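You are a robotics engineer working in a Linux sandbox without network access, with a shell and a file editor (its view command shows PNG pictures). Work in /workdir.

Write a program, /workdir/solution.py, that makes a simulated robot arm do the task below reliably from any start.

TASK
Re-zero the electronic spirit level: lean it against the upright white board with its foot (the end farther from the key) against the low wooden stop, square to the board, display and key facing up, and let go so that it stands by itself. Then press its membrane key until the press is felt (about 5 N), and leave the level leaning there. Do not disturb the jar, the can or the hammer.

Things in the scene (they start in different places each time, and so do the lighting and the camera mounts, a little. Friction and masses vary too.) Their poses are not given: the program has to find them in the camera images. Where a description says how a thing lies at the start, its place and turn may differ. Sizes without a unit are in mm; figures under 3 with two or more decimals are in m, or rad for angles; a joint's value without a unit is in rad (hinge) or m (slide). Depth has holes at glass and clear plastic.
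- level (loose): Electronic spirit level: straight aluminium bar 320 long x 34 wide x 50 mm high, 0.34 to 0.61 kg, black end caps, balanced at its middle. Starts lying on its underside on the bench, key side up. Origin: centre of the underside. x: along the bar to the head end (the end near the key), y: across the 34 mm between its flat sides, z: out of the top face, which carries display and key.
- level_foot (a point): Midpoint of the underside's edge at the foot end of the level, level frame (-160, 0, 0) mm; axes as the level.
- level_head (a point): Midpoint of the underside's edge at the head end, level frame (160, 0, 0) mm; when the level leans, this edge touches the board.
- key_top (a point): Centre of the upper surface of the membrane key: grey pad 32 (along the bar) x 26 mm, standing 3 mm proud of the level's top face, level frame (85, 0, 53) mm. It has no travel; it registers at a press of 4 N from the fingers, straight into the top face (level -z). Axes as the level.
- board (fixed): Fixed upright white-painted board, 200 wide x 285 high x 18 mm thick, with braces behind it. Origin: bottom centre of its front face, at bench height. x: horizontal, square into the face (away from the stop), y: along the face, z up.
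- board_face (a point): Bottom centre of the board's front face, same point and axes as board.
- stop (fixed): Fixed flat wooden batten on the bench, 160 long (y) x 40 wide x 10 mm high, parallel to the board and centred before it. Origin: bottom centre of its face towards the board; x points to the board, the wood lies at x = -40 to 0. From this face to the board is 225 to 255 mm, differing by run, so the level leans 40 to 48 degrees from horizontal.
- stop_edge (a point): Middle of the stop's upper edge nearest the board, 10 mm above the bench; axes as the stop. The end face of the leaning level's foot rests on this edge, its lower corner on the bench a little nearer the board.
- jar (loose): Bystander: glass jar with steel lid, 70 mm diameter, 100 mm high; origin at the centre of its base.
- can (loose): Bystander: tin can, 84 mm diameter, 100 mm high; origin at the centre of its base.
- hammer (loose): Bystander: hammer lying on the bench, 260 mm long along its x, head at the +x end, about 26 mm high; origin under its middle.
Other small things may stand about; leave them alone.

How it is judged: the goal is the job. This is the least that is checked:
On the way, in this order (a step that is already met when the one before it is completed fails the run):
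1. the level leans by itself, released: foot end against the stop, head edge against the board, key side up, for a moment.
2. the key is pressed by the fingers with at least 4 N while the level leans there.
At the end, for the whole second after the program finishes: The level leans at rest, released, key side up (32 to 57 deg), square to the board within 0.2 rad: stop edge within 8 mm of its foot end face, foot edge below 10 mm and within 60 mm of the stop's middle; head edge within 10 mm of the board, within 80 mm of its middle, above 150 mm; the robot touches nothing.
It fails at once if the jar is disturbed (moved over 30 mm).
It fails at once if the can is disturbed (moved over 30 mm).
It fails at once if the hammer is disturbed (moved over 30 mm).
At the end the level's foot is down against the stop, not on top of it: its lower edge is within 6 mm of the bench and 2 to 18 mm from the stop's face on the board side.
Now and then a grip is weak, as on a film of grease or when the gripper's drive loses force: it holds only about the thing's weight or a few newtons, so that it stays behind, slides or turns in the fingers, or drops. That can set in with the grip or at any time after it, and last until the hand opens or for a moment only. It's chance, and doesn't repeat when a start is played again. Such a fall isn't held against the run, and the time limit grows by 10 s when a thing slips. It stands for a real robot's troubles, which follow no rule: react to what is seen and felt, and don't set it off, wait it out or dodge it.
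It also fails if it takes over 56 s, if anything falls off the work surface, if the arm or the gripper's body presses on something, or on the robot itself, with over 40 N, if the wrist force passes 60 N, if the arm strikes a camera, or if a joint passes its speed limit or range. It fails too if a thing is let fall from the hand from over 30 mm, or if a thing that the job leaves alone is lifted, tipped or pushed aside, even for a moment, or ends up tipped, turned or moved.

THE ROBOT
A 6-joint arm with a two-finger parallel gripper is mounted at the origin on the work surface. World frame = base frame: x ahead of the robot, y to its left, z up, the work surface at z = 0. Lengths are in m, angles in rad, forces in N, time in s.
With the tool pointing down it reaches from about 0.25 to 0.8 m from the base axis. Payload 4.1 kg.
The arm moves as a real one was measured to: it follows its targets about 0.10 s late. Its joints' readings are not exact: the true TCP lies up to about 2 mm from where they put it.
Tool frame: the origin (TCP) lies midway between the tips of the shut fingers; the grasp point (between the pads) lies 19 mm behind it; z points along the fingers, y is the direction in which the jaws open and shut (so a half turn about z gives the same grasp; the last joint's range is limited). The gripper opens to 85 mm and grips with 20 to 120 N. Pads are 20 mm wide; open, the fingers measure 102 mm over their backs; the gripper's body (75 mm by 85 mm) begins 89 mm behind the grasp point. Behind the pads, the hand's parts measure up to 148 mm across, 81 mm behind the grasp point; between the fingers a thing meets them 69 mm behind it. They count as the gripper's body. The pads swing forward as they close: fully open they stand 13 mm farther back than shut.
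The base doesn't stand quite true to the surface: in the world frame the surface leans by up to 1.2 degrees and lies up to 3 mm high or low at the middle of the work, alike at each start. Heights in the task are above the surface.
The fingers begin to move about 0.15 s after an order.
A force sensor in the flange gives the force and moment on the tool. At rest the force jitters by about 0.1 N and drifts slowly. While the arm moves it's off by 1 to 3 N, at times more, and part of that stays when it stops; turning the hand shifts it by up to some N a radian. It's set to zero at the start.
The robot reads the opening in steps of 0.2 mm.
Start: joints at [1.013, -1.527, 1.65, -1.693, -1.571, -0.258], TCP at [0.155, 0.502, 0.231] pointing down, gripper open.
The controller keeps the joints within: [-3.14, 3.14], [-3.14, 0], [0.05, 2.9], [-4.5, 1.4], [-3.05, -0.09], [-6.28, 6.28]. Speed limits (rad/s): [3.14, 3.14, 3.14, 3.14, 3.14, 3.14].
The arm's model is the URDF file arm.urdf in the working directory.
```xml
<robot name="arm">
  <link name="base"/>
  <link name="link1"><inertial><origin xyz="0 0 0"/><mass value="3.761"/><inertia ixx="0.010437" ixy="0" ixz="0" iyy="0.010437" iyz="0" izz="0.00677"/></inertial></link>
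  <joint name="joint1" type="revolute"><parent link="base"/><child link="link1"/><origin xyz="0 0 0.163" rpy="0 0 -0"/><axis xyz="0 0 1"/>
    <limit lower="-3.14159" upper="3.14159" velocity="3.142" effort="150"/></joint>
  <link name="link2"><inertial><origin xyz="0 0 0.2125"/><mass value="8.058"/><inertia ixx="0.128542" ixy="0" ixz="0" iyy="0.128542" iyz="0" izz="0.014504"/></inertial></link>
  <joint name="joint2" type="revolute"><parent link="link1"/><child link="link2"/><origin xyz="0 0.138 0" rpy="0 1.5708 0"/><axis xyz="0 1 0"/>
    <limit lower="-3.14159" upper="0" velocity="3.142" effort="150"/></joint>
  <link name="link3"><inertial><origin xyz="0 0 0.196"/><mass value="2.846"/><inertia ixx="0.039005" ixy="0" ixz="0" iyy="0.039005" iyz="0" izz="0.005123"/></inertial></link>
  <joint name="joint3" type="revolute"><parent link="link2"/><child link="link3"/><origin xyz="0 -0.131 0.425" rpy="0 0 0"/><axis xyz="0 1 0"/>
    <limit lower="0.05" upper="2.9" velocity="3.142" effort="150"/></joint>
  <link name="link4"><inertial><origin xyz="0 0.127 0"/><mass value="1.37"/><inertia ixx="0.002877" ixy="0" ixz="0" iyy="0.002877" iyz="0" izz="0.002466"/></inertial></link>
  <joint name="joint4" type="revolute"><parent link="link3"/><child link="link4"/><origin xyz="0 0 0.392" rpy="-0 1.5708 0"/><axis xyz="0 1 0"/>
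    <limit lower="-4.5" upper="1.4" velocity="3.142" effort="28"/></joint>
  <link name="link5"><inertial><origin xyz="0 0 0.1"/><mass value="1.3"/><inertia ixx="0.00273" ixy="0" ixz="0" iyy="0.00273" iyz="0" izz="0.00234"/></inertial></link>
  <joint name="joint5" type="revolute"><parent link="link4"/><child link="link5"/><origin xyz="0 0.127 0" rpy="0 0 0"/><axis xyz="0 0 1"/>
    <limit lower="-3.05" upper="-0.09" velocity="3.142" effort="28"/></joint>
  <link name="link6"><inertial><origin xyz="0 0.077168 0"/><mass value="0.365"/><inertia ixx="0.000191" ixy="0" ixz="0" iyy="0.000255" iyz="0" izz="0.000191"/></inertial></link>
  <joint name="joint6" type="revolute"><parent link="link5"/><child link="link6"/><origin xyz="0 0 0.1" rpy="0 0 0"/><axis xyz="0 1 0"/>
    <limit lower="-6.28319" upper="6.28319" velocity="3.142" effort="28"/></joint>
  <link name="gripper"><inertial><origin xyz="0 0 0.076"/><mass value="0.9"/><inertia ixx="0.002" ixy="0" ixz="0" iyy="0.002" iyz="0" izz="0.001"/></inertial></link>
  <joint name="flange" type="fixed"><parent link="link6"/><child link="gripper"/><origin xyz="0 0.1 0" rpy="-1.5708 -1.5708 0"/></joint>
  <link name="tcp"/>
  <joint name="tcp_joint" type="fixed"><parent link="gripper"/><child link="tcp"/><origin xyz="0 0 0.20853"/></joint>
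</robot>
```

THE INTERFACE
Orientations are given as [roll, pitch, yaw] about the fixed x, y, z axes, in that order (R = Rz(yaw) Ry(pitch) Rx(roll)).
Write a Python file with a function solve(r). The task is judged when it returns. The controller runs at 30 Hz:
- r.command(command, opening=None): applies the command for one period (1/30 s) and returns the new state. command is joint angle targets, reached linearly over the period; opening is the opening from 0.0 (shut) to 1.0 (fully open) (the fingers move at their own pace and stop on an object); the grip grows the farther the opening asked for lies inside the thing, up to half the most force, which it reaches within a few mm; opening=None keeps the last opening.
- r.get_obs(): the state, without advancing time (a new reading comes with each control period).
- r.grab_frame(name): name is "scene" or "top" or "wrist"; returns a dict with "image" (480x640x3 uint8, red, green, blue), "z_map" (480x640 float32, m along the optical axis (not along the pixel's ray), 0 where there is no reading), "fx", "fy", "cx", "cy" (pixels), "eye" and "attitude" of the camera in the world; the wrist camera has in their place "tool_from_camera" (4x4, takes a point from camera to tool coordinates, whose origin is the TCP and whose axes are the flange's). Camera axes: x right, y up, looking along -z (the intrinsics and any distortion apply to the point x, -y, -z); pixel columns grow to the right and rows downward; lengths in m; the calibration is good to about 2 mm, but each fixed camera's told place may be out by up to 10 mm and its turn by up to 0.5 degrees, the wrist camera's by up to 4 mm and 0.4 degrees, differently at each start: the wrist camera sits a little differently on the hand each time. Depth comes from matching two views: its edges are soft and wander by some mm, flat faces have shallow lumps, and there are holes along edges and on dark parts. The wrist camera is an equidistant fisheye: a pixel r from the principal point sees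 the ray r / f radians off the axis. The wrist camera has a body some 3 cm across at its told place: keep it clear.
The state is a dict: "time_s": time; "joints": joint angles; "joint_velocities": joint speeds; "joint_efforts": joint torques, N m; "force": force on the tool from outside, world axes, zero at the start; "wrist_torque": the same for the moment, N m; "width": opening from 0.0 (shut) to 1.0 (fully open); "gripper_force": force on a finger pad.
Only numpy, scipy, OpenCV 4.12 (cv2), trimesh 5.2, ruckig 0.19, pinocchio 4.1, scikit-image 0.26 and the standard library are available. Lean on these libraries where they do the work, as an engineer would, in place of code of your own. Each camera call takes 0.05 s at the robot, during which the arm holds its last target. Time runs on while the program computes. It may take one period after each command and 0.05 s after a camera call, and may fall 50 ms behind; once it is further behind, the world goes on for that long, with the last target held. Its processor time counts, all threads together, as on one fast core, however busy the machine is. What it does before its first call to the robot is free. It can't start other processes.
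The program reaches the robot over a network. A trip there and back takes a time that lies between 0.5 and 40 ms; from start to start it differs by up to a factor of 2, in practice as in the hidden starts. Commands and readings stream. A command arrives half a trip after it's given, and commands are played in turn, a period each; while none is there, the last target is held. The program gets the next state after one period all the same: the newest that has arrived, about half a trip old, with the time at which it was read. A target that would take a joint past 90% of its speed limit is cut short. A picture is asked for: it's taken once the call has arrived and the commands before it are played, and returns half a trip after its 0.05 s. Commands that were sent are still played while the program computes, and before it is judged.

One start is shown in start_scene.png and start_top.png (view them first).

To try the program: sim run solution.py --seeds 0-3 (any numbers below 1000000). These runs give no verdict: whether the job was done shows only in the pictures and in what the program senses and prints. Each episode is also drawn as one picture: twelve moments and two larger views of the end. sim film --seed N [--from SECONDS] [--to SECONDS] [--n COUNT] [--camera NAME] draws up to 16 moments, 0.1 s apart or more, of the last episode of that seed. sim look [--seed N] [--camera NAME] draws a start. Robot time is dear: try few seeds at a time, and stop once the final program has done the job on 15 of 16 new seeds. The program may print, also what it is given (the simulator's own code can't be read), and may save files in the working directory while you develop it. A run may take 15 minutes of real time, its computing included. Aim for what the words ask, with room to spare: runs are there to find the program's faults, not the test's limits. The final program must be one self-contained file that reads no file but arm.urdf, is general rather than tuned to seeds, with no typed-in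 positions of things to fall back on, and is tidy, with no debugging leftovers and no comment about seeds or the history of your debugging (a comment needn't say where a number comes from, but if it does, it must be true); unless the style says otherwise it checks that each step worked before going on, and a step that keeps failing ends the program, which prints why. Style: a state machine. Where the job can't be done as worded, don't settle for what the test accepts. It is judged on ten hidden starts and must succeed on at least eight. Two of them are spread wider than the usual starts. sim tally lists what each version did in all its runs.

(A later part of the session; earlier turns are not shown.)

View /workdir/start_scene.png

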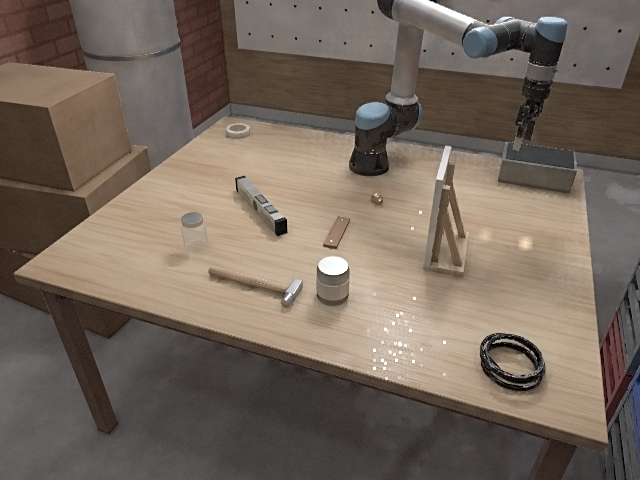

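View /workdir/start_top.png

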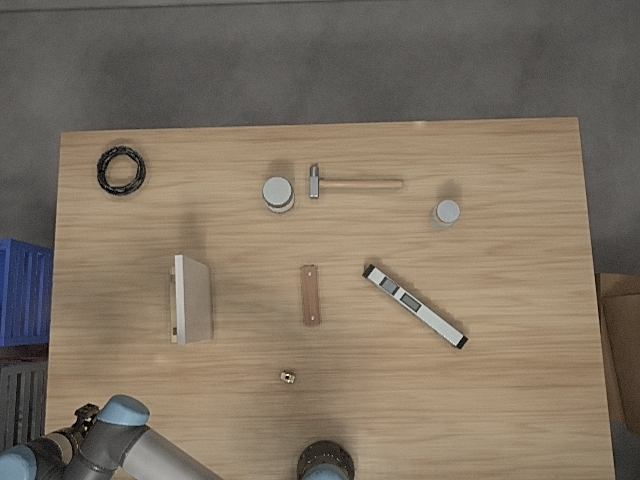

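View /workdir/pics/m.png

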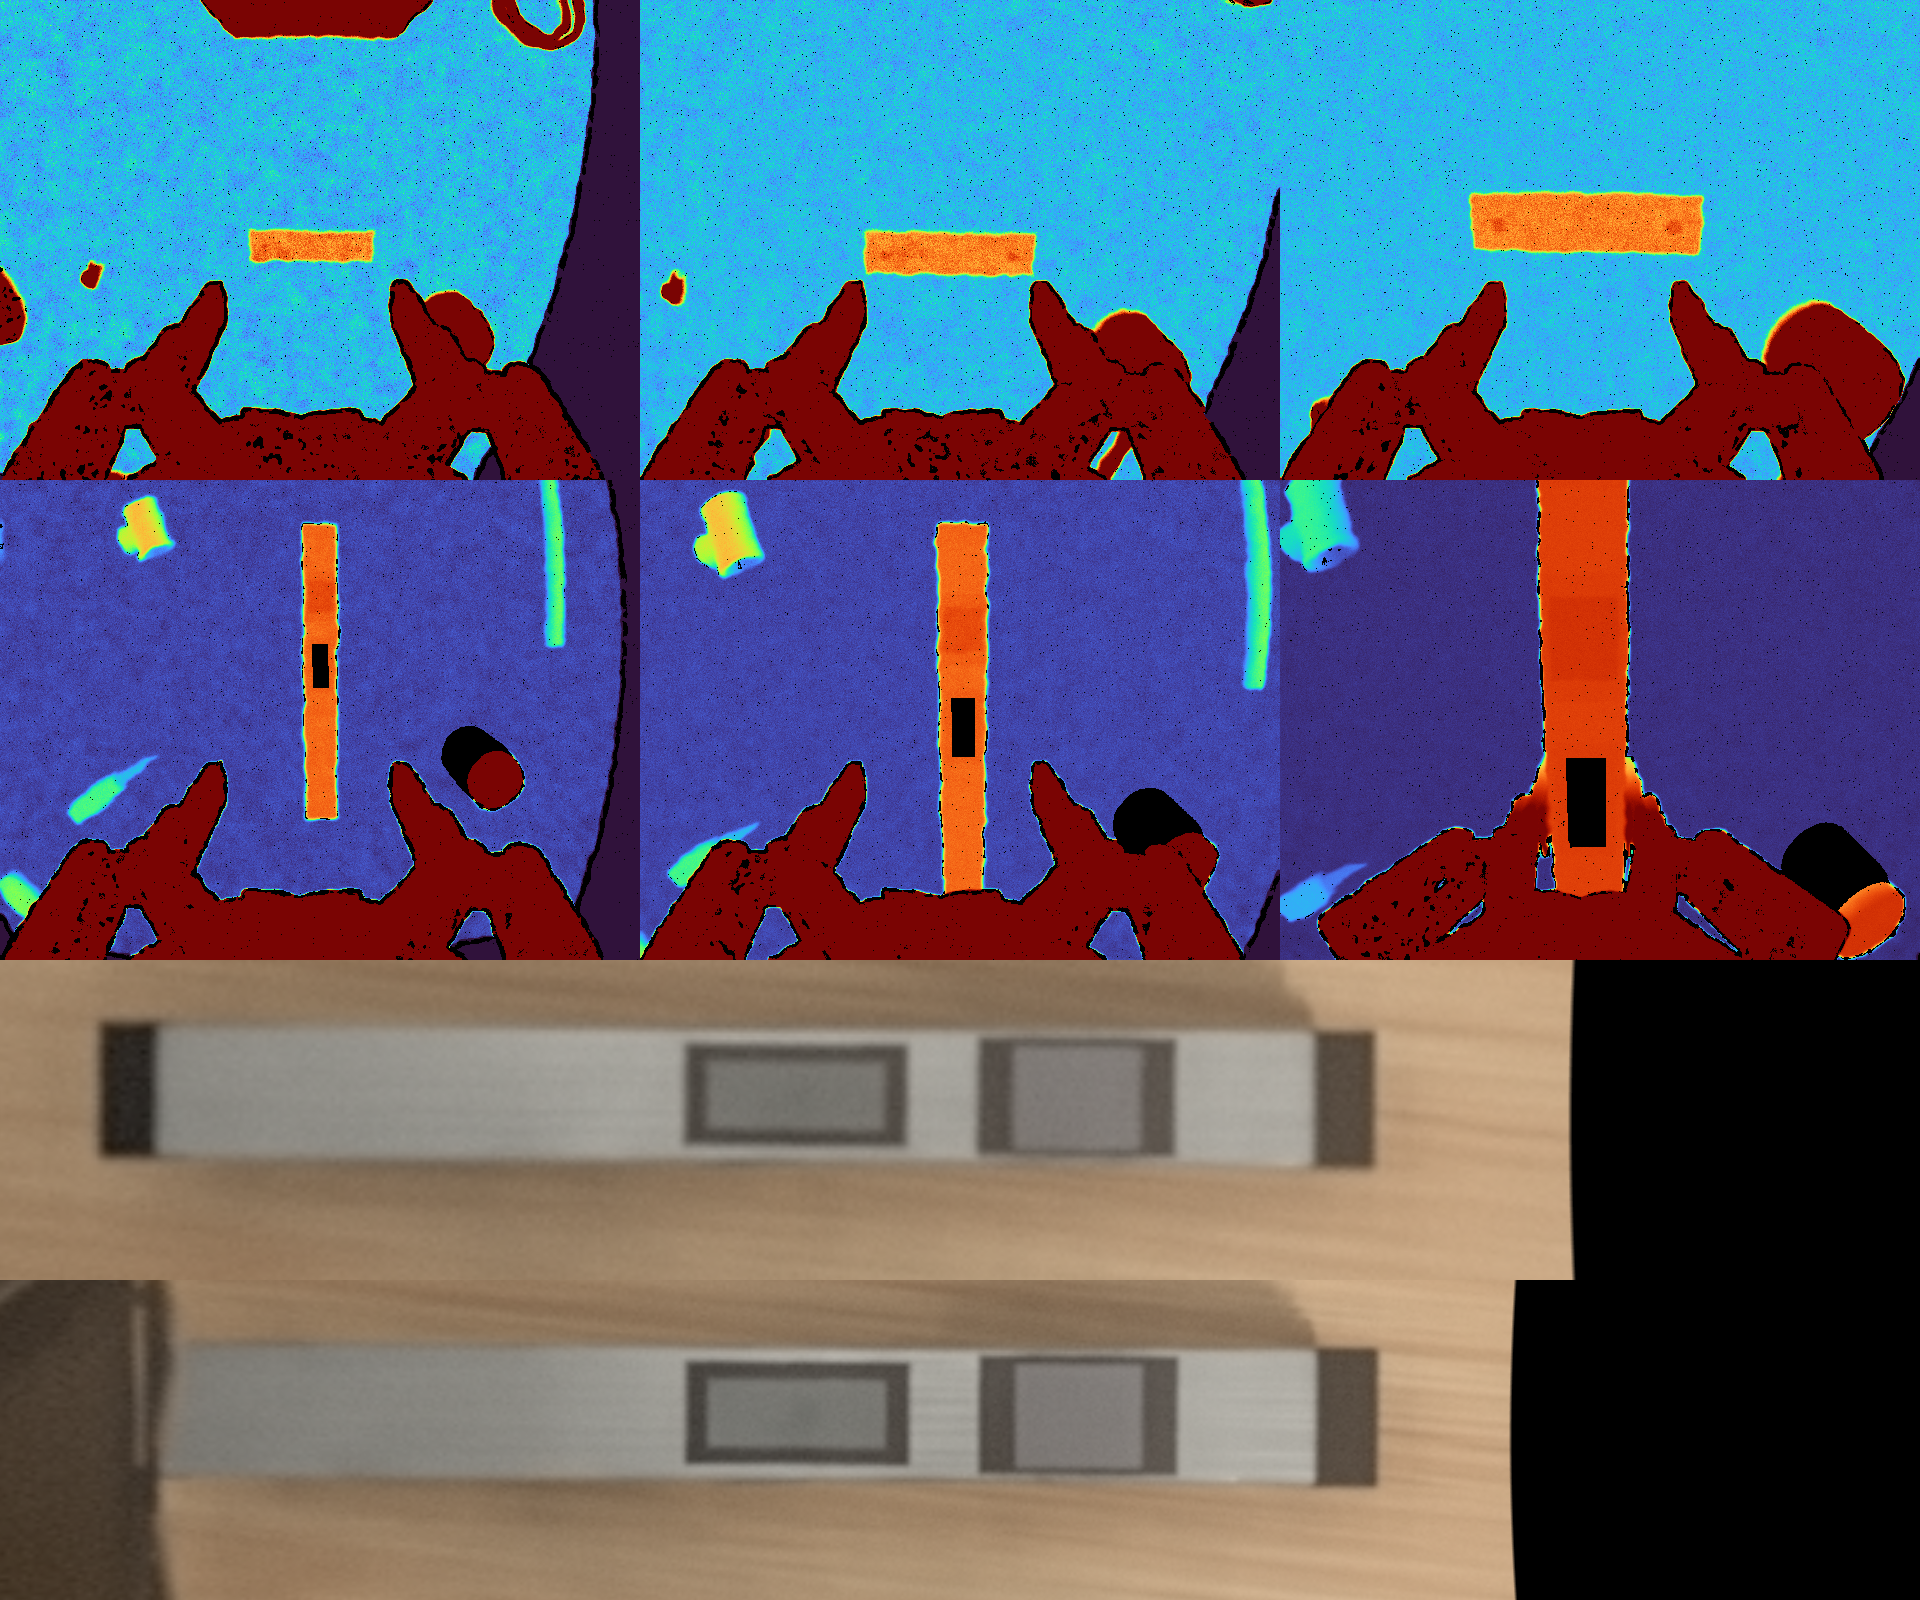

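```bash
cd /workdir && cat > solution.py <<'E'
"""Lean the spirit level between stop and board, let go of it, and press its key.

The job is a state machine (class Job). The fixed cameras give rough places, the wrist camera
exact ones, and bench, stop, board and key are all met by feel. Units: m, rad, N, s.
"""
from collections import Counter, deque
from enum import Enum

import cv2
import numpy as np
import pinocchio as pin
from scipy.spatial.transform import Rotation

DT = 1 / 30
LAG = 0.125                     # from giving a target to feeling its effect
STROKE = 0.085

LEVEL_HALF, LEVEL_WIDTH, LEVEL_HEIGHT = 0.160, 0.034, 0.050
LEVEL_ENDS = np.array([[-LEVEL_HALF, 0, 0], [LEVEL_HALF, 0, 0]])        # foot edge, head edge
KEY_TOP = np.array([0.085, 0, 0.053])
# Marks on the level's top face: centre along the bar, length, width.
DISPLAY_FRAME, DISPLAY_GLASS = (0.015, 0.056, 0.026), (0.015, 0.044, 0.018)
KEY_FRAME, KEY_PAD = (0.085, 0.050, 0.030), (0.085, 0.032, 0.026)
BOARD_WIDTH, BOARD_HEIGHT = 0.200, 0.285
STOP_LENGTH, STOP_WIDTH, STOP_HEIGHT = 0.160, 0.040, 0.010
SPAN_RANGE = (0.225, 0.255)     # from stop to board

SHUT, AJAR, OPEN = 0.0, 0.72, 1.0
GRASP_HEIGHT = 0.009            # of the TCP above the level's underside
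LOOK_HEIGHT = 0.15              # the same, for a picture
OVER_BOARD = BOARD_HEIGHT + 0.06
CARRY_HEIGHT = 0.024            # of the level's lowest edge where nothing stands in the way
FIRM_GRIP = 30.0
PRESS_FORCE = 5.0

# Speed and acceleration, along the path and about it.
FREE = (0.7, 2.5, 1.8, 6.0)
NEAR = (0.3, 1.2, 1.0, 3.0)
LOADED = (0.3, 0.7, 0.8, 2.0)
JOINT_SPEED = 2.2
JOINT_RANGE = np.array([[-3.14, 3.14], [-3.14, 0], [0.05, 2.9], [-4.5, 1.4], [-3.05, -0.09], [-6.28, 6.28]])


class Failure(Exception):
    """The job cannot go on."""


# ---------------------------------------------------------------- geometry

def shift(x=0.0, y=0.0, z=0.0):
    pose = np.eye(4)
    pose[:3, 3] = x, y, z
    return pose


def turn(axis, angle):
    pose = np.eye(4)
    pose[:3, :3] = Rotation.from_euler(axis, angle).as_matrix()
    return pose


def pose_from(origin, x_hint, z_axis):
    z = z_axis / np.linalg.norm(z_axis)
    y = np.cross(z, x_hint)
    y /= np.linalg.norm(y)
    pose = shift(*origin)
    pose[:3, :3] = np.column_stack([np.cross(y, z), y, z])
    return pose


def moved(pose, offset):
    return shift(*offset) @ pose


def out_of(pose, points):
    return points @ pose[:3, :3].T + pose[:3, 3]


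def into(pose, points):
    return (points - pose[:3, 3]) @ pose[:3, :3]


def between(a, b):
    return np.linalg.inv(a) @ b


def difference(a, b):
    """Translation and rotation vector, in the outer frame, that take pose a to pose b."""
    return np.r_[b[:3, 3] - a[:3, 3], pin.log3(b[:3, :3] @ a[:3, :3].T)]


def advanced(pose, step):
    pose = moved(pose, step[:3])
    pose[:3, :3] = pin.exp3(step[3:]) @ pose[:3, :3]
    return pose


def pitch_of(level):
    return np.arcsin(level[2, 0])


def yaw_of(level):
    return np.arctan2(level[1, 0], level[0, 0])


def level_pose(foot, pitch, yaw=0.0):
    return shift(*foot) @ turn("z", yaw) @ turn("y", -pitch) @ shift(x=LEVEL_HALF)


def hand_over(frame, x=0.0, z=0.0):
    """Tool pose pointing down the frame's z axis, with the wrist camera on the frame's +x side."""
    return frame @ shift(x=x, z=z) @ turn("x", np.pi)


def ease(u):
    u = np.clip(u, 0, 1)
    return u ** 3 * (10 - 15 * u + 6 * u * u)


def ease_time(step, pace):
    """Time that an eased step takes within the given speeds and accelerations."""
    way, angle = np.linalg.norm(step[:3]), np.linalg.norm(step[3:])
    return max(1.875 * way / pace[0], np.sqrt(5.8 * way / pace[1]),
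               1.875 * angle / pace[2], np.sqrt(5.8 * angle / pace[3]), 0.15)


def fit_line(u, v, tolerance):
    """Slope and offset of the line v(u) that most points lie on, and which of them do."""
    rng = np.random.default_rng(0)
    i, j = rng.integers(len(u), size=(2, 120))
    probe = rng.integers(len(u), size=600)
    slopes = (v[j] - v[i]) / (u[j] - u[i] + 1e-9)
    offsets = v[i] - slopes * u[i]
    votes = (np.abs(v[probe, None] - u[probe, None] * slopes - offsets) < tolerance).sum(0)
    line = slopes[votes.argmax()], offsets[votes.argmax()]
    for _ in range(3):
        on = np.abs(v - np.polyval(line, u)) < tolerance
        line = np.polyfit(u[on], v[on], 1)
    return line[0], line[1], on


def outline(xy):
    """Centre, long direction and (length, width) of a patch of points in the plane."""
    mean = xy.mean(0)
    axes = np.linalg.eigh(np.cov(xy.T))[1].T[::-1]
    low, high = np.percentile((xy - mean) @ axes.T, [0.5, 99.5], axis=0)
    return mean + (low + high) / 2 @ axes, axes[0], high - low


# ---------------------------------------------------------------- arm

class Arm:
    """Kinematics, Cartesian moves and moves by feel."""

    def __init__(self, robot):
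        self.model = pin.buildModelFromUrdf("arm.urdf")
        self.data = self.model.createData()
        self.tcp = self.model.getFrameId("tcp")
        self.robot = robot
        self.obs = robot.get_obs()
        self.target = np.array(self.obs["joints"])
        self.forces = deque([self.obs["force"]], maxlen=4)
        self.opening = OPEN

    def forward(self, joints):
        pin.framesForwardKinematics(self.model, self.data, np.asarray(joints))
        return self.data.oMf[self.tcp].homogeneous.copy()

    def inverse(self, pose, joints):
        for _ in range(20):
            error = difference(self.forward(joints), pose)
            if np.linalg.norm(error) < 1e-6:
                if np.all((joints > JOINT_RANGE[:, 0]) & (joints < JOINT_RANGE[:, 1])):
                    return joints
                break
            jacobian = pin.computeFrameJacobian(self.model, self.data, joints, self.tcp, pin.LOCAL_WORLD_ALIGNED)
            joints = joints + np.linalg.lstsq(jacobian, error, rcond=1e-3)[0]
        raise Failure(f"the point {pose[:3, 3].round(3)} is out of reach")

    @property
    def pose(self):
        """The tool pose last asked for."""
        return self.forward(self.target)

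    @property
    def force(self):
        """The force on the tool, averaged over the last few periods."""
        return np.mean(self.forces, axis=0)

    @property
    def gap(self):
        return self.obs["width"] * STROKE

    def skeleton(self):
        """Points along the middle of the arm's links."""
        tip = self.forward(self.obs["joints"])[:3, 3]
        knots = [joint.translation.copy() for joint in self.data.oMi] + [tip]
        return np.vstack([np.linspace(a, b, 8) for a, b in zip(knots, knots[1:])])

    def send(self, joints):
        self.target = joints
        self.obs = self.robot.command(joints, self.opening)
        self.forces.append(self.obs["force"])

    def step_to(self, pose):
        self.send(self.inverse(pose, self.target))

    def wait(self, seconds):
        for _ in range(round(seconds / DT)):
            self.send(self.target)

    def settle(self):
        self.wait(0.2)

    def set_fingers(self, opening):
        """Move the fingers and wait until they have stopped."""
        self.opening = opening
        self.wait(0.25)
        for _ in range(15):
            before = self.gap
            self.wait(2 * DT)
            if abs(self.gap - before) < 0.0005:
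                break

    def follow(self, path, duration, alarm=None):
        """Follow path(0..1). If alarm() goes off, brake along the path and return False."""
        while True:
            plan = [self.target]
            for u in np.linspace(0, 1, int(np.ceil(duration / DT)) + 1)[1:]:
                plan.append(self.inverse(path(u), plan[-1]))
            excess = np.abs(np.diff(plan, axis=0)).max() / DT / JOINT_SPEED
            if excess <= 1:
                break
            duration *= 1.05 * excess
            if duration > 12:
                raise Failure("the path leads through a singularity")
        for i in range(1, len(plan)):
            self.send(plan[i])
            if alarm is not None and alarm():
                for ahead in np.cumsum([0.7, 0.4, 0.15]):
                    self.step_to(path(min(1, (i + ahead) / (len(plan) - 1))))
                return False
        return True

    def move(self, *poses, pace=FREE, alarm=None):
        """Go through the tool poses in straight lines, rounding the corners between them."""
        start, legs, begin, end = self.pose, [], 0.0, 0.0
        for a, b in zip((start,) + poses, poses):
            step = difference(a, b)
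            span = max(ease_time(step, pace), end - begin)
            legs.append((step, begin, span))
            end, begin = begin + span, begin + 0.65 * span

        def path(u):
            pose = start
            for step, begin, span in legs:
                pose = advanced(pose, step * ease((u * end - begin) / span))
            return pose
        return self.follow(path, end, alarm)

    def bump_alarm(self, limit):
        """An alarm for a force that differs from the present one by more than the limit."""
        rest = self.force
        return lambda: np.linalg.norm(self.obs["force"] - rest) > limit

    def touch(self, path, reach, speed, push, threshold):
        """Creep along path(distance) until something pushes back in the direction `push`.

        Returns the distance at which it was met (None if nothing was), and stays there.
        """
        rest = self.force
        for distance in np.arange(0, reach, speed * DT) + speed * DT:
            self.step_to(path(distance))
            felt = self.obs["force"] - rest
            if felt @ push > threshold or np.linalg.norm(felt) > 8:
                distance = max(0.0, distance - speed * LAG)
                self.step_to(path(distance))
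                return distance
        return None

    def look(self, camera):
        frame = self.robot.grab_frame(camera)
        self.obs = self.robot.get_obs()
        return View(frame, self.forward(self.obs["joints"]))


# ---------------------------------------------------------------- perception

class View:
    """A picture with a world point for each pixel."""

    def __init__(self, frame, tool):
        self.frame, self.tool = frame, tool
        self.on_wrist = "tool_from_camera" in frame
        depth = frame["z_map"]
        row, column = np.indices(depth.shape, dtype=np.float32)
        x, y = (column - frame["cx"]) / frame["fx"], (frame["cy"] - row) / frame["fy"]
        if self.on_wrist:
            self.camera = tool @ frame["tool_from_camera"]
            angle = np.hypot(x, y) + 1e-6
            x, y = np.array([x, y]) * (np.tan(angle) / angle)
        else:
            self.camera = shift(*frame["eye"])
            self.camera[:3, :3] = Rotation.from_euler("xyz", frame["attitude"]).as_matrix()
        self.points = out_of(self.camera, np.dstack([x * depth, y * depth, -depth]))
        self.valid = depth > 0

    def fit_bench(self):
        """Find the bench as a frame, and each pixel's height over it (NaN on the hand and in holes)."""
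        sample = self.points[::5, ::5][self.valid[::5, ::5]]
        sample = sample[np.linalg.norm(sample[:, :2], axis=1) < 0.95]
        terms, plane = np.c_[sample[:, :2], np.ones(len(sample))], np.zeros(3)
        for band in (0.035, 0.015, 0.008) + ((0.004, 0.003) if self.on_wrist else (0.008,)):
            on = np.abs(sample[:, 2] - terms @ plane) < band
            if on.sum() < 200:
                raise Failure("the bench is not in the picture")
            plane = np.linalg.lstsq(terms[on], sample[on, 2], rcond=None)[0]
        self.bench = pose_from([0, 0, plane[2]], [1, 0, 0], np.r_[-plane[:2], 1])
        self.height = np.where(self.valid, (self.points - self.bench[:3, 3]) @ self.bench[:3, 2], np.nan)
        if self.on_wrist:
            local = into(self.tool, self.points)
            hand = self.valid & (local[..., 2] < 0.01) & (np.abs(local[..., :2]) < (0.06, 0.09)).all(-1)
            self.height[grown(hand, 13)] = np.nan
        return self

    def sample(self, image, points):
        """The wrist camera image's values at the given world points."""
        x, y, z = np.moveaxis(into(self.camera, points), -1, 0)
        off_axis = np.hypot(x, y) + 1e-9
        scale = np.arctan2(off_axis, -z) / off_axis
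        column = self.frame["cx"] + self.frame["fx"] * scale * x
        row = self.frame["cy"] - self.frame["fy"] * scale * y
        return cv2.remap(image, column.astype(np.float32), row.astype(np.float32), cv2.INTER_LINEAR,
                         borderMode=cv2.BORDER_REPLICATE)

    def patches(self, mask, least):
        """The connected patches of a pixel mask, in the bench frame, largest first."""
        closed = cv2.morphologyEx(mask.astype(np.uint8), cv2.MORPH_CLOSE, np.ones((3, 3)))
        _, labels, stats, _ = cv2.connectedComponentsWithStats(closed)
        areas = stats[:, cv2.CC_STAT_AREA]
        return [into(self.bench, self.points[mask & (labels == i)])
                for i in np.argsort(-areas) if i > 0 and areas[i] >= least]


def grown(mask, size):
    return cv2.dilate(mask.astype(np.uint8), np.ones((size, size))) > 0


def find_board(top, scene, skeleton):
    """Rough board frame: the flat upright thing of its size, facing away from its braces."""
    for patch in top.patches((top.height > 0.16) & (top.height < BOARD_HEIGHT + 0.03), 60):
        if np.linalg.norm(out_of(top.bench, patch.mean(0)) - skeleton, axis=1).min() < 0.08:
            continue
        height = np.percentile(patch[:, 2], 97)
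        centre, along, size = outline(patch[patch[:, 2] > height - 0.04, :2])
        if abs(size[0] - BOARD_WIDTH) > 0.04 or size[1] > 0.06 or abs(height - BOARD_HEIGHT) > 0.025:
            continue
        board = top.bench @ pose_from([*centre, 0], [-along[1], along[0], 0], np.array([0, 0, 1.0]))
        x, y, z = into(board, np.vstack([view.points[view.valid] for view in (top, scene)])).T
        braces = (np.abs(x) > 0.035) & (np.abs(x) < 0.11) & (np.abs(y) < 0.08) & (z > 0.03) & (z < 0.18)
        if np.sign(x[braces]).sum() < 0:
            board = board @ turn("z", np.pi)
        return board @ shift(x=-0.009)
    return None


def find_stop(view, board):
    """The stop's frame and its distance from the board, from a wrist picture of both."""
    board = view.bench @ pose_from(into(view.bench, board[:3, 3]) * (1, 1, 0), board[:3, 0], np.array([0, 0, 1.0]))
    x, y, z = into(board, view.points[view.height > 0.02]).T
    face = (np.abs(x) < 0.035) & (np.abs(y) < 0.07) & (z < BOARD_HEIGHT - 0.02)
    if face.sum() < 300:
        return None
    slope, offset, _ = fit_line(y[face], x[face], 0.003)
    board = board @ shift(x=offset) @ turn("z", -np.arctan(slope))
    low = (view.height > STOP_HEIGHT / 2) & ~grown(view.height > 2 * STOP_HEIGHT, 9)
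    for patch in view.patches(low, 400):
        centre, along, size = outline(into(board, out_of(view.bench, patch))[:, :2])
        span = -centre[0] - STOP_WIDTH / 2
        if (np.all(np.abs(size - (STOP_LENGTH, STOP_WIDTH)) < (0.025, 0.012)) and abs(along[0]) < 0.1
                and abs(centre[1]) < 0.05 and SPAN_RANGE[0] - 0.03 < span < SPAN_RANGE[1] + 0.03):
            return board @ shift(-span, centre[1]), span
    return None


def find_bar(view, board):
    """Rough pose of the level, lying or leaning, with its head taken to be towards the board."""
    x, y, _ = np.moveaxis(into(board, view.points), -1, 0)
    at_board = (x > -0.025) & (x < 0.15) & (np.abs(y) < BOARD_WIDTH / 2 + 0.03)
    in_reach = np.linalg.norm(view.points[..., :2], axis=-1) < 0.95
    for patch in view.patches((view.height > 0.031) & (view.height < BOARD_HEIGHT) & ~at_board & in_reach, 250):
        for _ in range(3):
            centre, along, size = outline(patch[:, :2])
            aside = np.abs((patch[:, :2] - centre) @ (-along[1], along[0]))
            patch = patch[aside < max(0.03, 0.35 * size[1])]
        if size[1] > 0.065 or size[0] < 0.15:
            continue
        slope, height, on = fit_line((patch[:, :2] - centre) @ along, patch[:, 2], 0.006)
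        length = size[0] * np.hypot(1, slope)
        if on.mean() < 0.5 or not (0.20 if view.on_wrist else 0.27) < length < 0.36:
            continue
        level = view.bench @ pose_from([*centre, height], [*along, slope], np.r_[-slope * along, 1])
        if level[:3, 0] @ board[:3, 0] < 0:
            level = level @ turn("z", np.pi)
        return level @ shift(z=-LEVEL_HEIGHT)
    return None


def find_obstacles(view, level, board):
    """World points, thinned out, of what stands on the bench besides level, stop and board."""
    mask = (view.height > (0.015 if view.on_wrist else 0.022)) & (view.height < 0.14)
    mask = cv2.erode(mask.astype(np.uint8), np.ones((3, 3))) > 0
    points = view.points[::2, ::2][mask[::2, ::2]]
    on_level = (np.abs(into(level, points)) < (LEVEL_HALF + 0.025, 0.04, LEVEL_HEIGHT + 0.015)).all(1)
    on_board = (np.abs(into(board, points)[:, :2]) < (0.035, BOARD_WIDTH / 2 + 0.03)).all(1)
    return np.unique(np.round(points[~on_level & ~on_board] / 0.005), axis=0) * 0.005


def match_marks(view, level):
    """Slide the pose in its top face until display and key fit the picture. Returns (pose, score)."""
    pixel = 0.0005

    def grid(x_low, x_high, half_width):
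        return np.meshgrid(np.arange(x_low, x_high, pixel), np.arange(-half_width, half_width + pixel / 2, pixel))

    def edges(image):
        return cv2.GaussianBlur(image, (0, 0), 2) - cv2.blur(image, (31, 1))

    def covers(mark):
        return (np.abs(x - mark[0]) <= mark[1] / 2) & (np.abs(y) <= mark[2] / 2)

    x, y = grid(-0.025, 0.125, 0.014)
    shade = np.select([covers(DISPLAY_GLASS) | covers(KEY_PAD), covers(DISPLAY_FRAME) | covers(KEY_FRAME)],
                      [-0.3, -0.8], 0.0)
    templates = edges(shade.astype(np.float32)), covers(DISPLAY_GLASS).astype(np.float32)
    x, y = grid(-0.025 - 0.09, 0.125 + 0.09, 0.014 + 0.005)
    face = out_of(level, np.dstack([x, y, np.full_like(x, LEVEL_HEIGHT + 0.001)]))
    grey = cv2.cvtColor(view.frame["image"], cv2.COLOR_RGB2GRAY).astype(np.float32)
    # The display's glass leaves a hole in the depth, whatever the lighting.
    images = edges(np.log(view.sample(grey, face) + 10)), view.sample((~view.valid).astype(np.float32), face)
    scores = sum(cv2.matchTemplate(i, t, cv2.TM_CCOEFF_NORMED) for i, t in zip(images, templates)) / 2
    _, score, _, (column, row) = cv2.minMaxLoc(scores)
    return level @ shift(column * pixel - 0.09, row * pixel - 0.005), score


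def fit_level(view, guess, held=False):
    """Exact pose of the level near a guess, from a wrist picture; None unless its key is seen.

    Between the fingers (held) it can only have slid or turned in the plane of the pads.
    """
    points = view.points[view.valid]

    def tilt_onto(level, chosen, tolerance):
        x, _, z = into(level, chosen).T
        slope, offset, _ = fit_line(x, z, tolerance)
        return level @ shift(z=offset) @ turn("y", -np.arctan(slope)) @ shift(z=-LEVEL_HEIGHT)

    x, y, z = into(guess, points).T
    leeway = 0.045 + np.abs(x) if held else 0.03
    near = (np.abs(x) < 0.18) & (np.abs(y) < (0.01 if held else 0.045)) & (np.abs(z - LEVEL_HEIGHT) < leeway)
    if near.sum() < 500:
        return None
    points = points[near]
    level = tilt_onto(guess, points, 0.002)
    options = [level]
    if not held:
        x, y, z = into(level, points).T
        on = np.abs(z - LEVEL_HEIGHT) < 0.005
        for band in (0.03, 0.022, 0.02):
            slope, offset = np.polyfit(x[on], y[on], 1)
            on &= np.abs(y - slope * x - offset) < band
        level = level @ shift(y=offset) @ turn("z", np.arctan(slope))
        options = [level, level @ turn("z", np.pi)]
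    level, score = max((match_marks(view, option) for option in options), key=lambda match: match[1])
    x, y, z = into(level, points).T
    bare = (np.abs(y) < 0.011) & (np.abs(x) < LEVEL_HALF - 0.018) & (np.abs(z - LEVEL_HEIGHT) < 0.004)
    for centre, length, _ in (DISPLAY_FRAME, KEY_FRAME):
        bare &= np.abs(x - centre) > length / 2 + 0.003
    if score < 0.55 or bare.sum() < 200:
        return None
    return tilt_onto(level, points[bare], 0.002)


# ---------------------------------------------------------------- the job

class State(Enum):
    SURVEY = "survey"
    MEASURE_STOP = "measure_stop"
    MEASURE_LEVEL = "measure_level"
    GRASP = "grasp"
    LIFT = "lift"
    CARRY = "carry"
    TILT = "tilt"
    SEAT = "seat"
    RELEASE = "release"
    INSPECT = "inspect"
    PRESS = "press"
    CONFIRM = "confirm"
    RECOVER = "recover"
    SET_DOWN = "set_down"
    SEARCH = "search"
    DONE = "done"


class Job:
    """One method for each state: it acts, checks the outcome and returns the next state."""

    MAX_SETBACKS = 4            # in any one state

    def __init__(self, robot):
        self.arm = Arm(robot)
        self.home = self.arm.pose
        self.state = State.SURVEY
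        self.setbacks = Counter()
        self.board = self.stop = self.level = None      # poses in the world
        self.span = None                                # from stop to board
        self.obstacles = np.empty((0, 3))
        self.grip = None                                # the level's pose in the tool frame
        self.slips = 0                                  # since the fingers last closed
        self.empty_force = None
        self.carry_height = CARRY_HEIGHT
        self.camera_aside = 0.0                         # the wrist camera's error along tool y

    def run(self):
        try:
            while self.state is not State.DONE:
                self.report(self.state.value)
                self.state = getattr(self, self.state.value)()
            self.report("done: the key was pressed and the level leans in place")
        except Failure as reason:
            self.report(f"giving up in state {self.state.value}: {reason}")

    def report(self, text):
        print(f"{self.arm.obs['time_s']:5.1f} s  {text}")

    def setback(self, reason, next_state):
        self.setbacks[self.state] += 1
        if self.setbacks[self.state] >= self.MAX_SETBACKS:
            raise Failure(f"{reason}, and this step has failed {self.MAX_SETBACKS} times")
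        self.report(f"  {reason}")
        return next_state

    # -- helpers; "at the stop" means in the stop's frame

    def travel(self, goal):
        """Take the empty hand to a pose, over the board if it is anywhere near the way."""
        start = self.arm.pose
        way = into(self.board, np.linspace(start[:3, 3], goal[:3, 3], 20))
        past_board = np.any((np.abs(way[:, :2] - (0.05, 0)) < (0.175, 0.24)).all(1))
        height = OVER_BOARD if past_board else LOOK_HEIGHT - 0.01
        vias = [moved(pose, (0, 0, height - pose[2, 3])) for pose in (start, goal) if pose[2, 3] < height]
        if not self.arm.move(*vias, goal, alarm=self.arm.bump_alarm(25)):
            raise Failure("the hand ran into something")
        self.arm.settle()

    def held_level(self):
        """Pose of the held level at the stop."""
        return between(self.stop, self.arm.pose @ self.grip)

    def hand_for(self, level):
        """Tool pose that puts the held level in the given pose at the stop."""
        return self.stop @ level @ np.linalg.inv(self.grip)

    def see_grip(self):
        """The level's pose in the tool frame as the wrist camera sees it, or None."""
        view = self.arm.look("wrist")
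        level = fit_level(view, view.tool @ self.grip, held=True)
        return None if level is None else between(view.tool, level)

    def update_grip(self):
        """Measure the grip anew. Returns how far the level's ends have moved in the hand, or None."""
        grip = self.see_grip() if self.arm.gap > LEVEL_WIDTH - 0.008 else None
        if grip is None:
            return None
        self.camera_aside, grip[1, 3] = grip[1, 3], 0.0
        travel = np.linalg.norm(out_of(grip, LEVEL_ENDS) - out_of(self.grip, LEVEL_ENDS), axis=1).max()
        self.grip = grip
        return travel

    def grip_holds(self):
        travel = self.update_grip()
        return travel is not None and travel < 0.004 and self.arm.obs["gripper_force"] > FIRM_GRIP

    def slip_alarm(self):
        """An alarm for fingers that close, a grip that fades, a load that goes, or a bump."""
        arm, rest = self.arm, self.arm.force
        weight = max(self.empty_force[2] - rest[2], 3.3)
        firm = arm.obs["gripper_force"] > FIRM_GRIP
        return lambda: (arm.gap < LEVEL_WIDTH - 0.008 or (firm and arm.obs["gripper_force"] < FIRM_GRIP)
                        or arm.force[2] - rest[2] > 0.9 * weight or np.linalg.norm(arm.obs["force"] - rest) > 12)

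    def glide_path(self, goal):
        """Path of the held level at the stop, on which its lowest and its foremost end move evenly."""
        def extremes(level):
            ends = out_of(level, LEVEL_ENDS)
            return np.array([ends[:, 0].max(), 0, ends[:, 2].min()])

        start = self.held_level()
        step = difference(start, goal)

        def path(s):
            level = advanced(start, step * s)
            return moved(level, (1 - s) * extremes(start) + s * extremes(goal) - extremes(level))
        return path

    def glide(self, goal, alarm):
        path = self.glide_path(goal)
        duration = ease_time(difference(self.arm.pose, self.hand_for(goal)), LOADED)
        arrived = self.arm.follow(lambda u: self.hand_for(path(ease(u))), duration, alarm)
        self.arm.settle()
        return arrived

    def staging_pose(self, height):
        """The held level squared up before the board, as steep as it is now."""
        pitch = max(0.0, pitch_of(self.held_level()))
        return level_pose((self.span - 0.03 - 2 * LEVEL_HALF * np.cos(pitch), 0, height), pitch)

    def clear_height(self):
        """How high the level must be carried to pass over whatever stands near its way."""
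        points = into(self.stop, self.obstacles)
        path = self.glide_path(self.staging_pose(0.0))
        height = CARRY_HEIGHT
        for s in np.linspace(0, 1, 20):
            level = path(s)
            x, y, z = np.abs(into(shift(*level[:2, 3]) @ turn("z", yaw_of(level)), points)).T
            under_level = (x < LEVEL_HALF + 0.02) & (y < LEVEL_WIDTH / 2 + 0.025)
            under_hand = (x < 0.055) & (y < 0.085)
            height = max(height, z[under_level].max(initial=0) + 0.02, z[under_hand].max(initial=0) - 0.025)
        return height

    def grasp_place(self):
        """The place along the level, nearest its middle, that leaves room for the hand."""
        x, y, z = into(self.level, self.obstacles).T
        for place in (0.0, 0.015, -0.015, 0.03, -0.03):
            by_fingers = (np.abs(x - place) < 0.02) & (np.abs(y) < 0.048) & (z > 0)
            by_hand = (np.abs(x - place) < 0.03) & (np.abs(y) < 0.08) & (z > 0.06)
            body = into(self.board, out_of(self.level, np.array([[place, 0, 0.1], [place + 0.08, 0, 0.2]])))
            by_board = (np.abs(body[:, :2] - (0.05, 0)) < np.array([[0.135, 0.185], [0.085, 0.135]])).all(1)
            if not (by_fingers.any() or by_hand.any() or by_board.any()):
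                return place
        raise Failure("there is no room for the hand beside the level")

    def lean_fault(self):
        """Back off, look at the level, and say what is wrong with how it leans (None if nothing)."""
        self.arm.opening = OPEN
        self.arm.settle()
        view = self.arm.look("wrist")
        level = fit_level(view, self.level)
        if level is None:
            self.level = None
            return "the level is not where it was left"
        self.level = moved(level, -self.camera_aside * view.tool[:3, 1])
        level = between(self.stop, self.level)
        foot, head = out_of(level, LEVEL_ENDS)
        play = foot[0] - STOP_HEIGHT * np.tan(pitch_of(level))
        self.report(f"  lean {np.degrees(pitch_of(level)):.1f} deg, skew {np.degrees(yaw_of(level)):.1f} deg, "
                    f"foot {1e3 * play:.1f} mm from the stop and {1e3 * foot[2]:.1f} mm up, "
                    f"head {1e3 * (self.span - head[0]):.1f} mm from the board")
        if abs(play) > 0.006 or foot[2] > 0.006:
            return "the foot is not down against the stop"
        if self.span - head[0] > 0.008:
            return "the head is not against the board"
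        if abs(yaw_of(level)) > 0.1 or abs(foot[1]) > 0.04:
            return "the level is not square before the board"
        return None

    # -- states

    def survey(self):
        top, scene = self.arm.look("top").fit_bench(), self.arm.look("scene")
        self.board = find_board(top, scene, self.arm.skeleton())
        if self.board is None:
            return self.setback("the board was not found", State.SURVEY)
        self.level = find_bar(top, self.board)
        if self.level is None:
            return self.setback("the level was not found", State.SURVEY)
        self.obstacles = find_obstacles(top, self.level, self.board)
        return State.MEASURE_STOP

    def measure_stop(self):
        aim = self.board @ shift(x=-np.mean(SPAN_RANGE) - 0.04 - 0.02 * self.setbacks[self.state])
        self.travel(hand_over(aim @ turn("y", -0.5), z=0.28))
        view = self.arm.look("wrist").fit_bench()
        found = find_stop(view, self.board)
        if found is None:
            return self.setback("the stop was not found", State.MEASURE_STOP)
        self.stop, self.span = found
        self.board = self.stop @ shift(x=self.span)
        self.report(f"  the stop is {1e3 * self.span:.0f} mm from the board")
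        return State.MEASURE_LEVEL

    def measure_level(self):
        self.arm.opening = OPEN
        self.travel(hand_over(self.level, x=-0.01, z=LOOK_HEIGHT))
        view = self.arm.look("wrist").fit_bench()
        level = fit_level(view, self.level)
        if level is None:
            return self.setback("the level's key and display are not to be seen", State.SEARCH)
        turned = level[:3, 0] @ self.level[:3, 0] < 0.95
        self.level = level
        if turned:
            return self.setback("the level points another way: looking again", State.MEASURE_LEVEL)
        self.obstacles = np.vstack([self.obstacles, find_obstacles(view, level, self.board)])
        return State.GRASP

    def grasp(self):
        arm, place = self.arm, self.grasp_place()
        above = hand_over(self.level, place, LEVEL_HEIGHT + 0.03)
        arm.opening = AJAR
        if not arm.move(above, hand_over(self.level, place, GRASP_HEIGHT), pace=NEAR, alarm=arm.bump_alarm(10)):
            arm.move(above, pace=NEAR)
            return self.setback("the fingers met something on the way down", State.MEASURE_LEVEL)
        arm.settle()
        self.empty_force = arm.force
        arm.set_fingers(SHUT)
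        self.grip, self.slips = between(hand_over(np.eye(4), place, GRASP_HEIGHT), np.eye(4)), 0
        if abs(arm.gap - LEVEL_WIDTH) > 0.006 or self.update_grip() is None:
            arm.set_fingers(AJAR)
            arm.move(above, pace=NEAR)
            return self.setback("the level is not between the fingers", State.MEASURE_LEVEL)
        if arm.obs["gripper_force"] < FIRM_GRIP:
            arm.set_fingers(AJAR)
            return self.setback("the grip is weak", State.GRASP)
        return State.LIFT

    def lift(self):
        level = self.held_level()
        ends = out_of(level, LEVEL_ENDS)
        self.carry_height = self.clear_height()
        back = 0.012 if self.span - ends[:, 0].max() < 0.015 else 0.0
        goal = moved(level, (-back, 0, max(self.carry_height - ends[:, 2].min(), 0.012)))
        if not (self.glide(goal, self.arm.bump_alarm(30)) and self.grip_holds()):
            return self.setback("the level did not come up with the hand", State.RECOVER)
        return State.CARRY

    def carry(self):
        if not (self.glide(self.staging_pose(self.carry_height), self.slip_alarm()) and self.grip_holds()):
            return self.setback("the level slipped or met something while it was carried", State.RECOVER)
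        return State.TILT

    def tilt(self):
        """Stand the level up, steeper than it will lean, with its foot over the bench just past the stop."""
        foot = 0.023
        pitch = np.arccos((self.span - foot - 0.015) / (2 * LEVEL_HALF))
        if not self.glide(level_pose((foot, 0, self.carry_height), pitch), self.slip_alarm()):
            return self.setback("the level slipped or met something while it was tilted", State.RECOVER)
        travel = self.update_grip()
        if travel is None or travel > 0.004:
            return self.setback("the level slipped while it was tilted", State.RECOVER)
        return State.SEAT

    def seat(self):
        """Feel for the bench with the foot, then for the stop, then tip the head on to the board."""
        arm, ahead, up = self.arm, self.stop[:3, 0], self.stop[:3, 2]
        play, speed, threshold = 0.0006, 0.009, 2.0
        level = self.held_level()
        pitch, foot = pitch_of(level), out_of(level, LEVEL_ENDS[0]) * (1, 1, 0) + (0, 0, 0.007)
        if not self.glide(level_pose(foot, pitch), self.slip_alarm()):
            return self.setback("the level slipped or met something on the way down", State.RECOVER)

        for push, axis, reach, what in ((up, 2, 0.016, "bench"), (ahead, 0, 0.022, "stop")):
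            way = -np.eye(3)[axis]
            met = arm.touch(lambda d: self.hand_for(level_pose(foot + way * d, pitch)), reach, speed, push, threshold)
            if met is None:
                return self.setback(f"the foot did not meet the {what}", State.RECOVER)
            foot = foot + way * (met - play)
            arm.step_to(self.hand_for(level_pose(foot, pitch)))
            arm.settle()

        def tipped(advance):
            """The level with its head that much nearer the board, its end face still at the stop's edge."""
            angle = np.arccos(np.cos(pitch) + advance / (2 * LEVEL_HALF))
            return level_pose(foot + (STOP_HEIGHT * (np.tan(angle) - np.tan(pitch)), 0, 0), angle)

        clear = self.span - STOP_HEIGHT - 2 * LEVEL_HALF * np.cos(pitch) - 0.007
        if not self.glide(tipped(clear), arm.bump_alarm(8)):
            return self.setback("the head met the board too early", State.RECOVER)
        if arm.touch(lambda d: self.hand_for(tipped(clear + d)), 0.016, speed, -ahead, threshold) is None:
            return self.setback("the head did not meet the board", State.RECOVER)
        if self.update_grip() is None or not self.propped():
            return self.setback("the level does not rest on bench and board", State.RECOVER)
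        return State.RELEASE

    def propped(self):
        """Whether the held level has its foot down past the stop and its head at the board."""
        foot, head = out_of(self.held_level(), LEVEL_ENDS)
        return foot[0] > 0.002 and foot[2] < 0.008 and self.span - head[0] < 0.01

    def release(self):
        arm = self.arm
        self.level = arm.pose @ self.grip
        arm.set_fingers(AJAR)
        if arm.gap < LEVEL_WIDTH + 0.01:
            return self.setback("the fingers did not open", State.RELEASE)
        arm.move(arm.pose @ shift(z=-0.06), hand_over(self.level, 0.02, 0.12), pace=NEAR)
        return State.INSPECT

    def inspect(self):
        fault = self.lean_fault()
        if fault:
            return self.setback(fault, State.SEARCH if self.level is None else State.MEASURE_LEVEL)
        return State.PRESS

    def press(self):
        arm, normal = self.arm, self.level[:3, 2]
        standoff, speed = 0.007, 0.003

        def path(depth):
            return hand_over(self.level, KEY_TOP[0], KEY_TOP[2] + standoff - depth)

        arm.opening = SHUT
        arm.move(path(-0.025), path(0), pace=NEAR)
        arm.wait(0.35)
        rest, felt, held = arm.force, 0.0, 0
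        depth = arm.touch(path, 2 * standoff + 0.002, speed, normal, 1.2) if arm.gap < 0.003 else None
        for _ in range(0 if depth is None else round(5 / DT)):
            depth += 8e-6 * (PRESS_FORCE + 0.8 - (arm.obs["force"] - rest) @ normal)
            arm.step_to(path(depth))
            felt = (arm.force - rest) @ normal
            held = held + 1 if felt > PRESS_FORCE else 0
            if held * DT > 0.25:
                break
        arm.move(path(-0.025), hand_over(self.level, 0.02, 0.12), pace=NEAR)
        if held * DT <= 0.25:
            return self.setback("the press was not felt", State.INSPECT)
        self.report(f"  pressed with {felt:.1f} N")
        return State.CONFIRM

    def confirm(self):
        self.arm.set_fingers(OPEN)
        fault = self.lean_fault()
        if fault:
            return self.setback(fault, State.SEARCH if self.level is None else State.MEASURE_LEVEL)
        return State.DONE

    def recover(self):
        """Decide from what is left in the hand how to go on."""
        self.arm.settle()
        before = self.arm.pose @ self.grip
        self.slips += 1
        if self.update_grip() is None:
            if self.arm.gap > LEVEL_WIDTH - 0.008:
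                return State.SET_DOWN
            self.report("  the level has left the hand")
            self.level = before
            return State.SEARCH
        if self.propped():
            return State.RELEASE
        level = self.held_level()
        steep = pitch_of(level) > 0.45 and abs(yaw_of(level)) < 0.1
        well_in = between(self.grip, np.eye(4))[2, 3] < LEVEL_HEIGHT - 0.012
        return State.TILT if steep and well_in and self.slips == 1 else State.SET_DOWN

    def set_down(self):
        """Lay the held level flat where it is, or back from the board, and let go."""
        arm, level = self.arm, self.held_level()
        flat = shift(*level[:2, 3]) @ turn("z", yaw_of(level))
        overshoot = out_of(flat, LEVEL_ENDS)[:, 0].max() - (self.span - 0.02)
        height = min(STOP_HEIGHT + 0.003, max(0.0, level[2, 3]))
        self.glide(moved(flat, (-max(0.0, overshoot), 0, height)), arm.bump_alarm(25))
        start, up = arm.pose, self.stop[:3, 2]
        room = into(self.stop, start[:3, 3])[2] - 0.004
        arm.touch(lambda d: moved(start, -up * d), min(room, height + 0.006), 0.02, up, 2.5)
        if self.update_grip() is not None and self.held_level()[2, 3] > 0.025:
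            return self.setback("the level is not down yet", State.SET_DOWN)
        self.level = arm.pose @ self.grip
        arm.set_fingers(AJAR)
        arm.move(arm.pose @ shift(z=-0.06), pace=NEAR)
        return State.MEASURE_LEVEL

    def search(self):
        """Look for a lost level: from above with the wrist camera, or else with the arm out of the way."""
        arm = self.arm
        arm.move(arm.pose @ shift(z=-0.04), pace=NEAR)
        arm.opening = OPEN
        if self.setbacks[State.SEARCH] % 2 == 0:
            hand = between(self.stop, arm.pose)
            spot = shift(*hand[:2, 3]) @ turn("z", yaw_of(hand))
            self.travel(hand_over(self.stop @ spot, x=-0.08, z=0.3))
            view = arm.look("wrist")
        else:
            self.travel(moved(self.home, (0, 0, OVER_BOARD - self.home[2, 3])))
            view = arm.look("top")
        level = find_bar(view.fit_bench(), self.board)
        if level is None:
            return self.setback("the level was not found", State.SEARCH)
        self.level = level
        return State.MEASURE_LEVEL


def solve(r):
    Job(r).run()
E
cat > dev/off.py <<'E'
import sys,pickle,glob,time,numpy as np
sys.path.insert(0,'/workdir');import solution as S
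np.set_printoptions(precision=4,suppress=True,linewidth=170)
fr,log=pickle.load(open('dev/c1_496.pkl','rb'))
class R:
    def get_obs(s):return log[0][0]
arm=S.Arm(R())
mm=S.match_marks
def m2(v,l):
    o=mm(v,l);print('   score',round(o[1],2));return o
S.match_marks=m2
t=time.time();V={k:S.View(f,f['T']) for k,f in fr.items()};print((time.time()-t)/len(V))
t=time.time();top=V['top'].fit_bench();b=S.find_board(top,V['scene'],arm.skeleton());l=S.find_bar(top,b);ob=S.find_obstacles(top,l,b);print(b,l,len(ob),time.time()-t,sep='\n')
t=time.time();print(S.find_stop(V['s1'].fit_bench(),b),time.time()-t)
print(S.find_bar(V['l1'].fit_bench(),b))
for k in('l1','l2','l3'):
    t=time.time();print(k,S.fit_level(V[k],l),time.time()-t)
g=S.between(S.hand_over(np.eye(4),0,.009),np.eye(4))
for k in('g','h'):
    t=time.time();print(k,S.between(V[k].tool,S.fit_level(V[k],V[k].tool@g,True)),time.time()-t)
E
OMP_NUM_THREADS=1 python dev/off.py
```

```text
0.06431657075881958
[[-0.1303 -0.9915  0.0032  0.5237]
 [ 0.9914 -0.1304 -0.0145  0.4558]
 [ 0.0148  0.0012  0.9999  0.0087]
 [ 0.      0.      0.      1.    ]]
[[ 0.0843 -0.9964  0.0024  0.4973]
 [ 0.9962  0.0842 -0.0237 -0.2476]
 [ 0.0234  0.0044  0.9997 -0.0034]
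 [ 0.      0.      0.      1.    ]]
540
0.27523159980773926
(array([[-0.117 , -0.9931,  0.0015,  0.5559],
       [ 0.9931, -0.117 , -0.0053,  0.1952],
       [ 0.0055,  0.0009,  1.    ,  0.0037],
       [ 0.    ,  0.    ,  0.    ,  1.    ]]), np.float64(0.24647582116045505)) 0.05762314796447754
[[ 0.0784 -0.9969  0.002   0.5011]
 [ 0.9969  0.0784 -0.0065 -0.2642]
 [ 0.0064  0.0026  1.      0.0003]
 [ 0.      0.      0.      1.    ]]
   score 0.9
   score 0.77
l1 [[ 0.0784 -0.9969  0.0041  0.5008]
 [ 0.9969  0.0784 -0.0026 -0.2641]
 [ 0.0023  0.0043  1.      0.0002]
 [ 0.      0.      0.      1.    ]] 0.08652853965759277
   score 0.93
   score 0.79
l2 [[ 0.0794 -0.9968  0.0041  0.5013]
 [ 0.9968  0.0794 -0.0035 -0.2636]
 [ 0.0032  0.0043  1.      0.0002]
 [ 0.      0.      0.      1.    ]] 0.0700368881225586
   score 0.93
   score 0.73
l3 [[ 0.0815 -0.9967  0.0042  0.5011]
 [ 0.9967  0.0815 -0.0023 -0.2632]
 [ 0.0019  0.0044  1.      0.0002]
 [ 0.      0.      0.      1.    ]] 0.09739208221435547
   score 0.92
g [[ 1.      0.     -0.0035 -0.0148]
 [-0.     -1.      0.     -0.0025]
 [-0.0035 -0.     -1.      0.0112]
 [ 0.      0.      0.      1.    ]] 0.0537722110748291
   score 0.92
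h [[ 1.     -0.     -0.0037 -0.0148]
 [ 0.     -1.      0.     -0.0025]
 [-0.0037 -0.     -1.      0.0112]
 [ 0.      0.      0.      1.    ]] 0.07426857948303223
```

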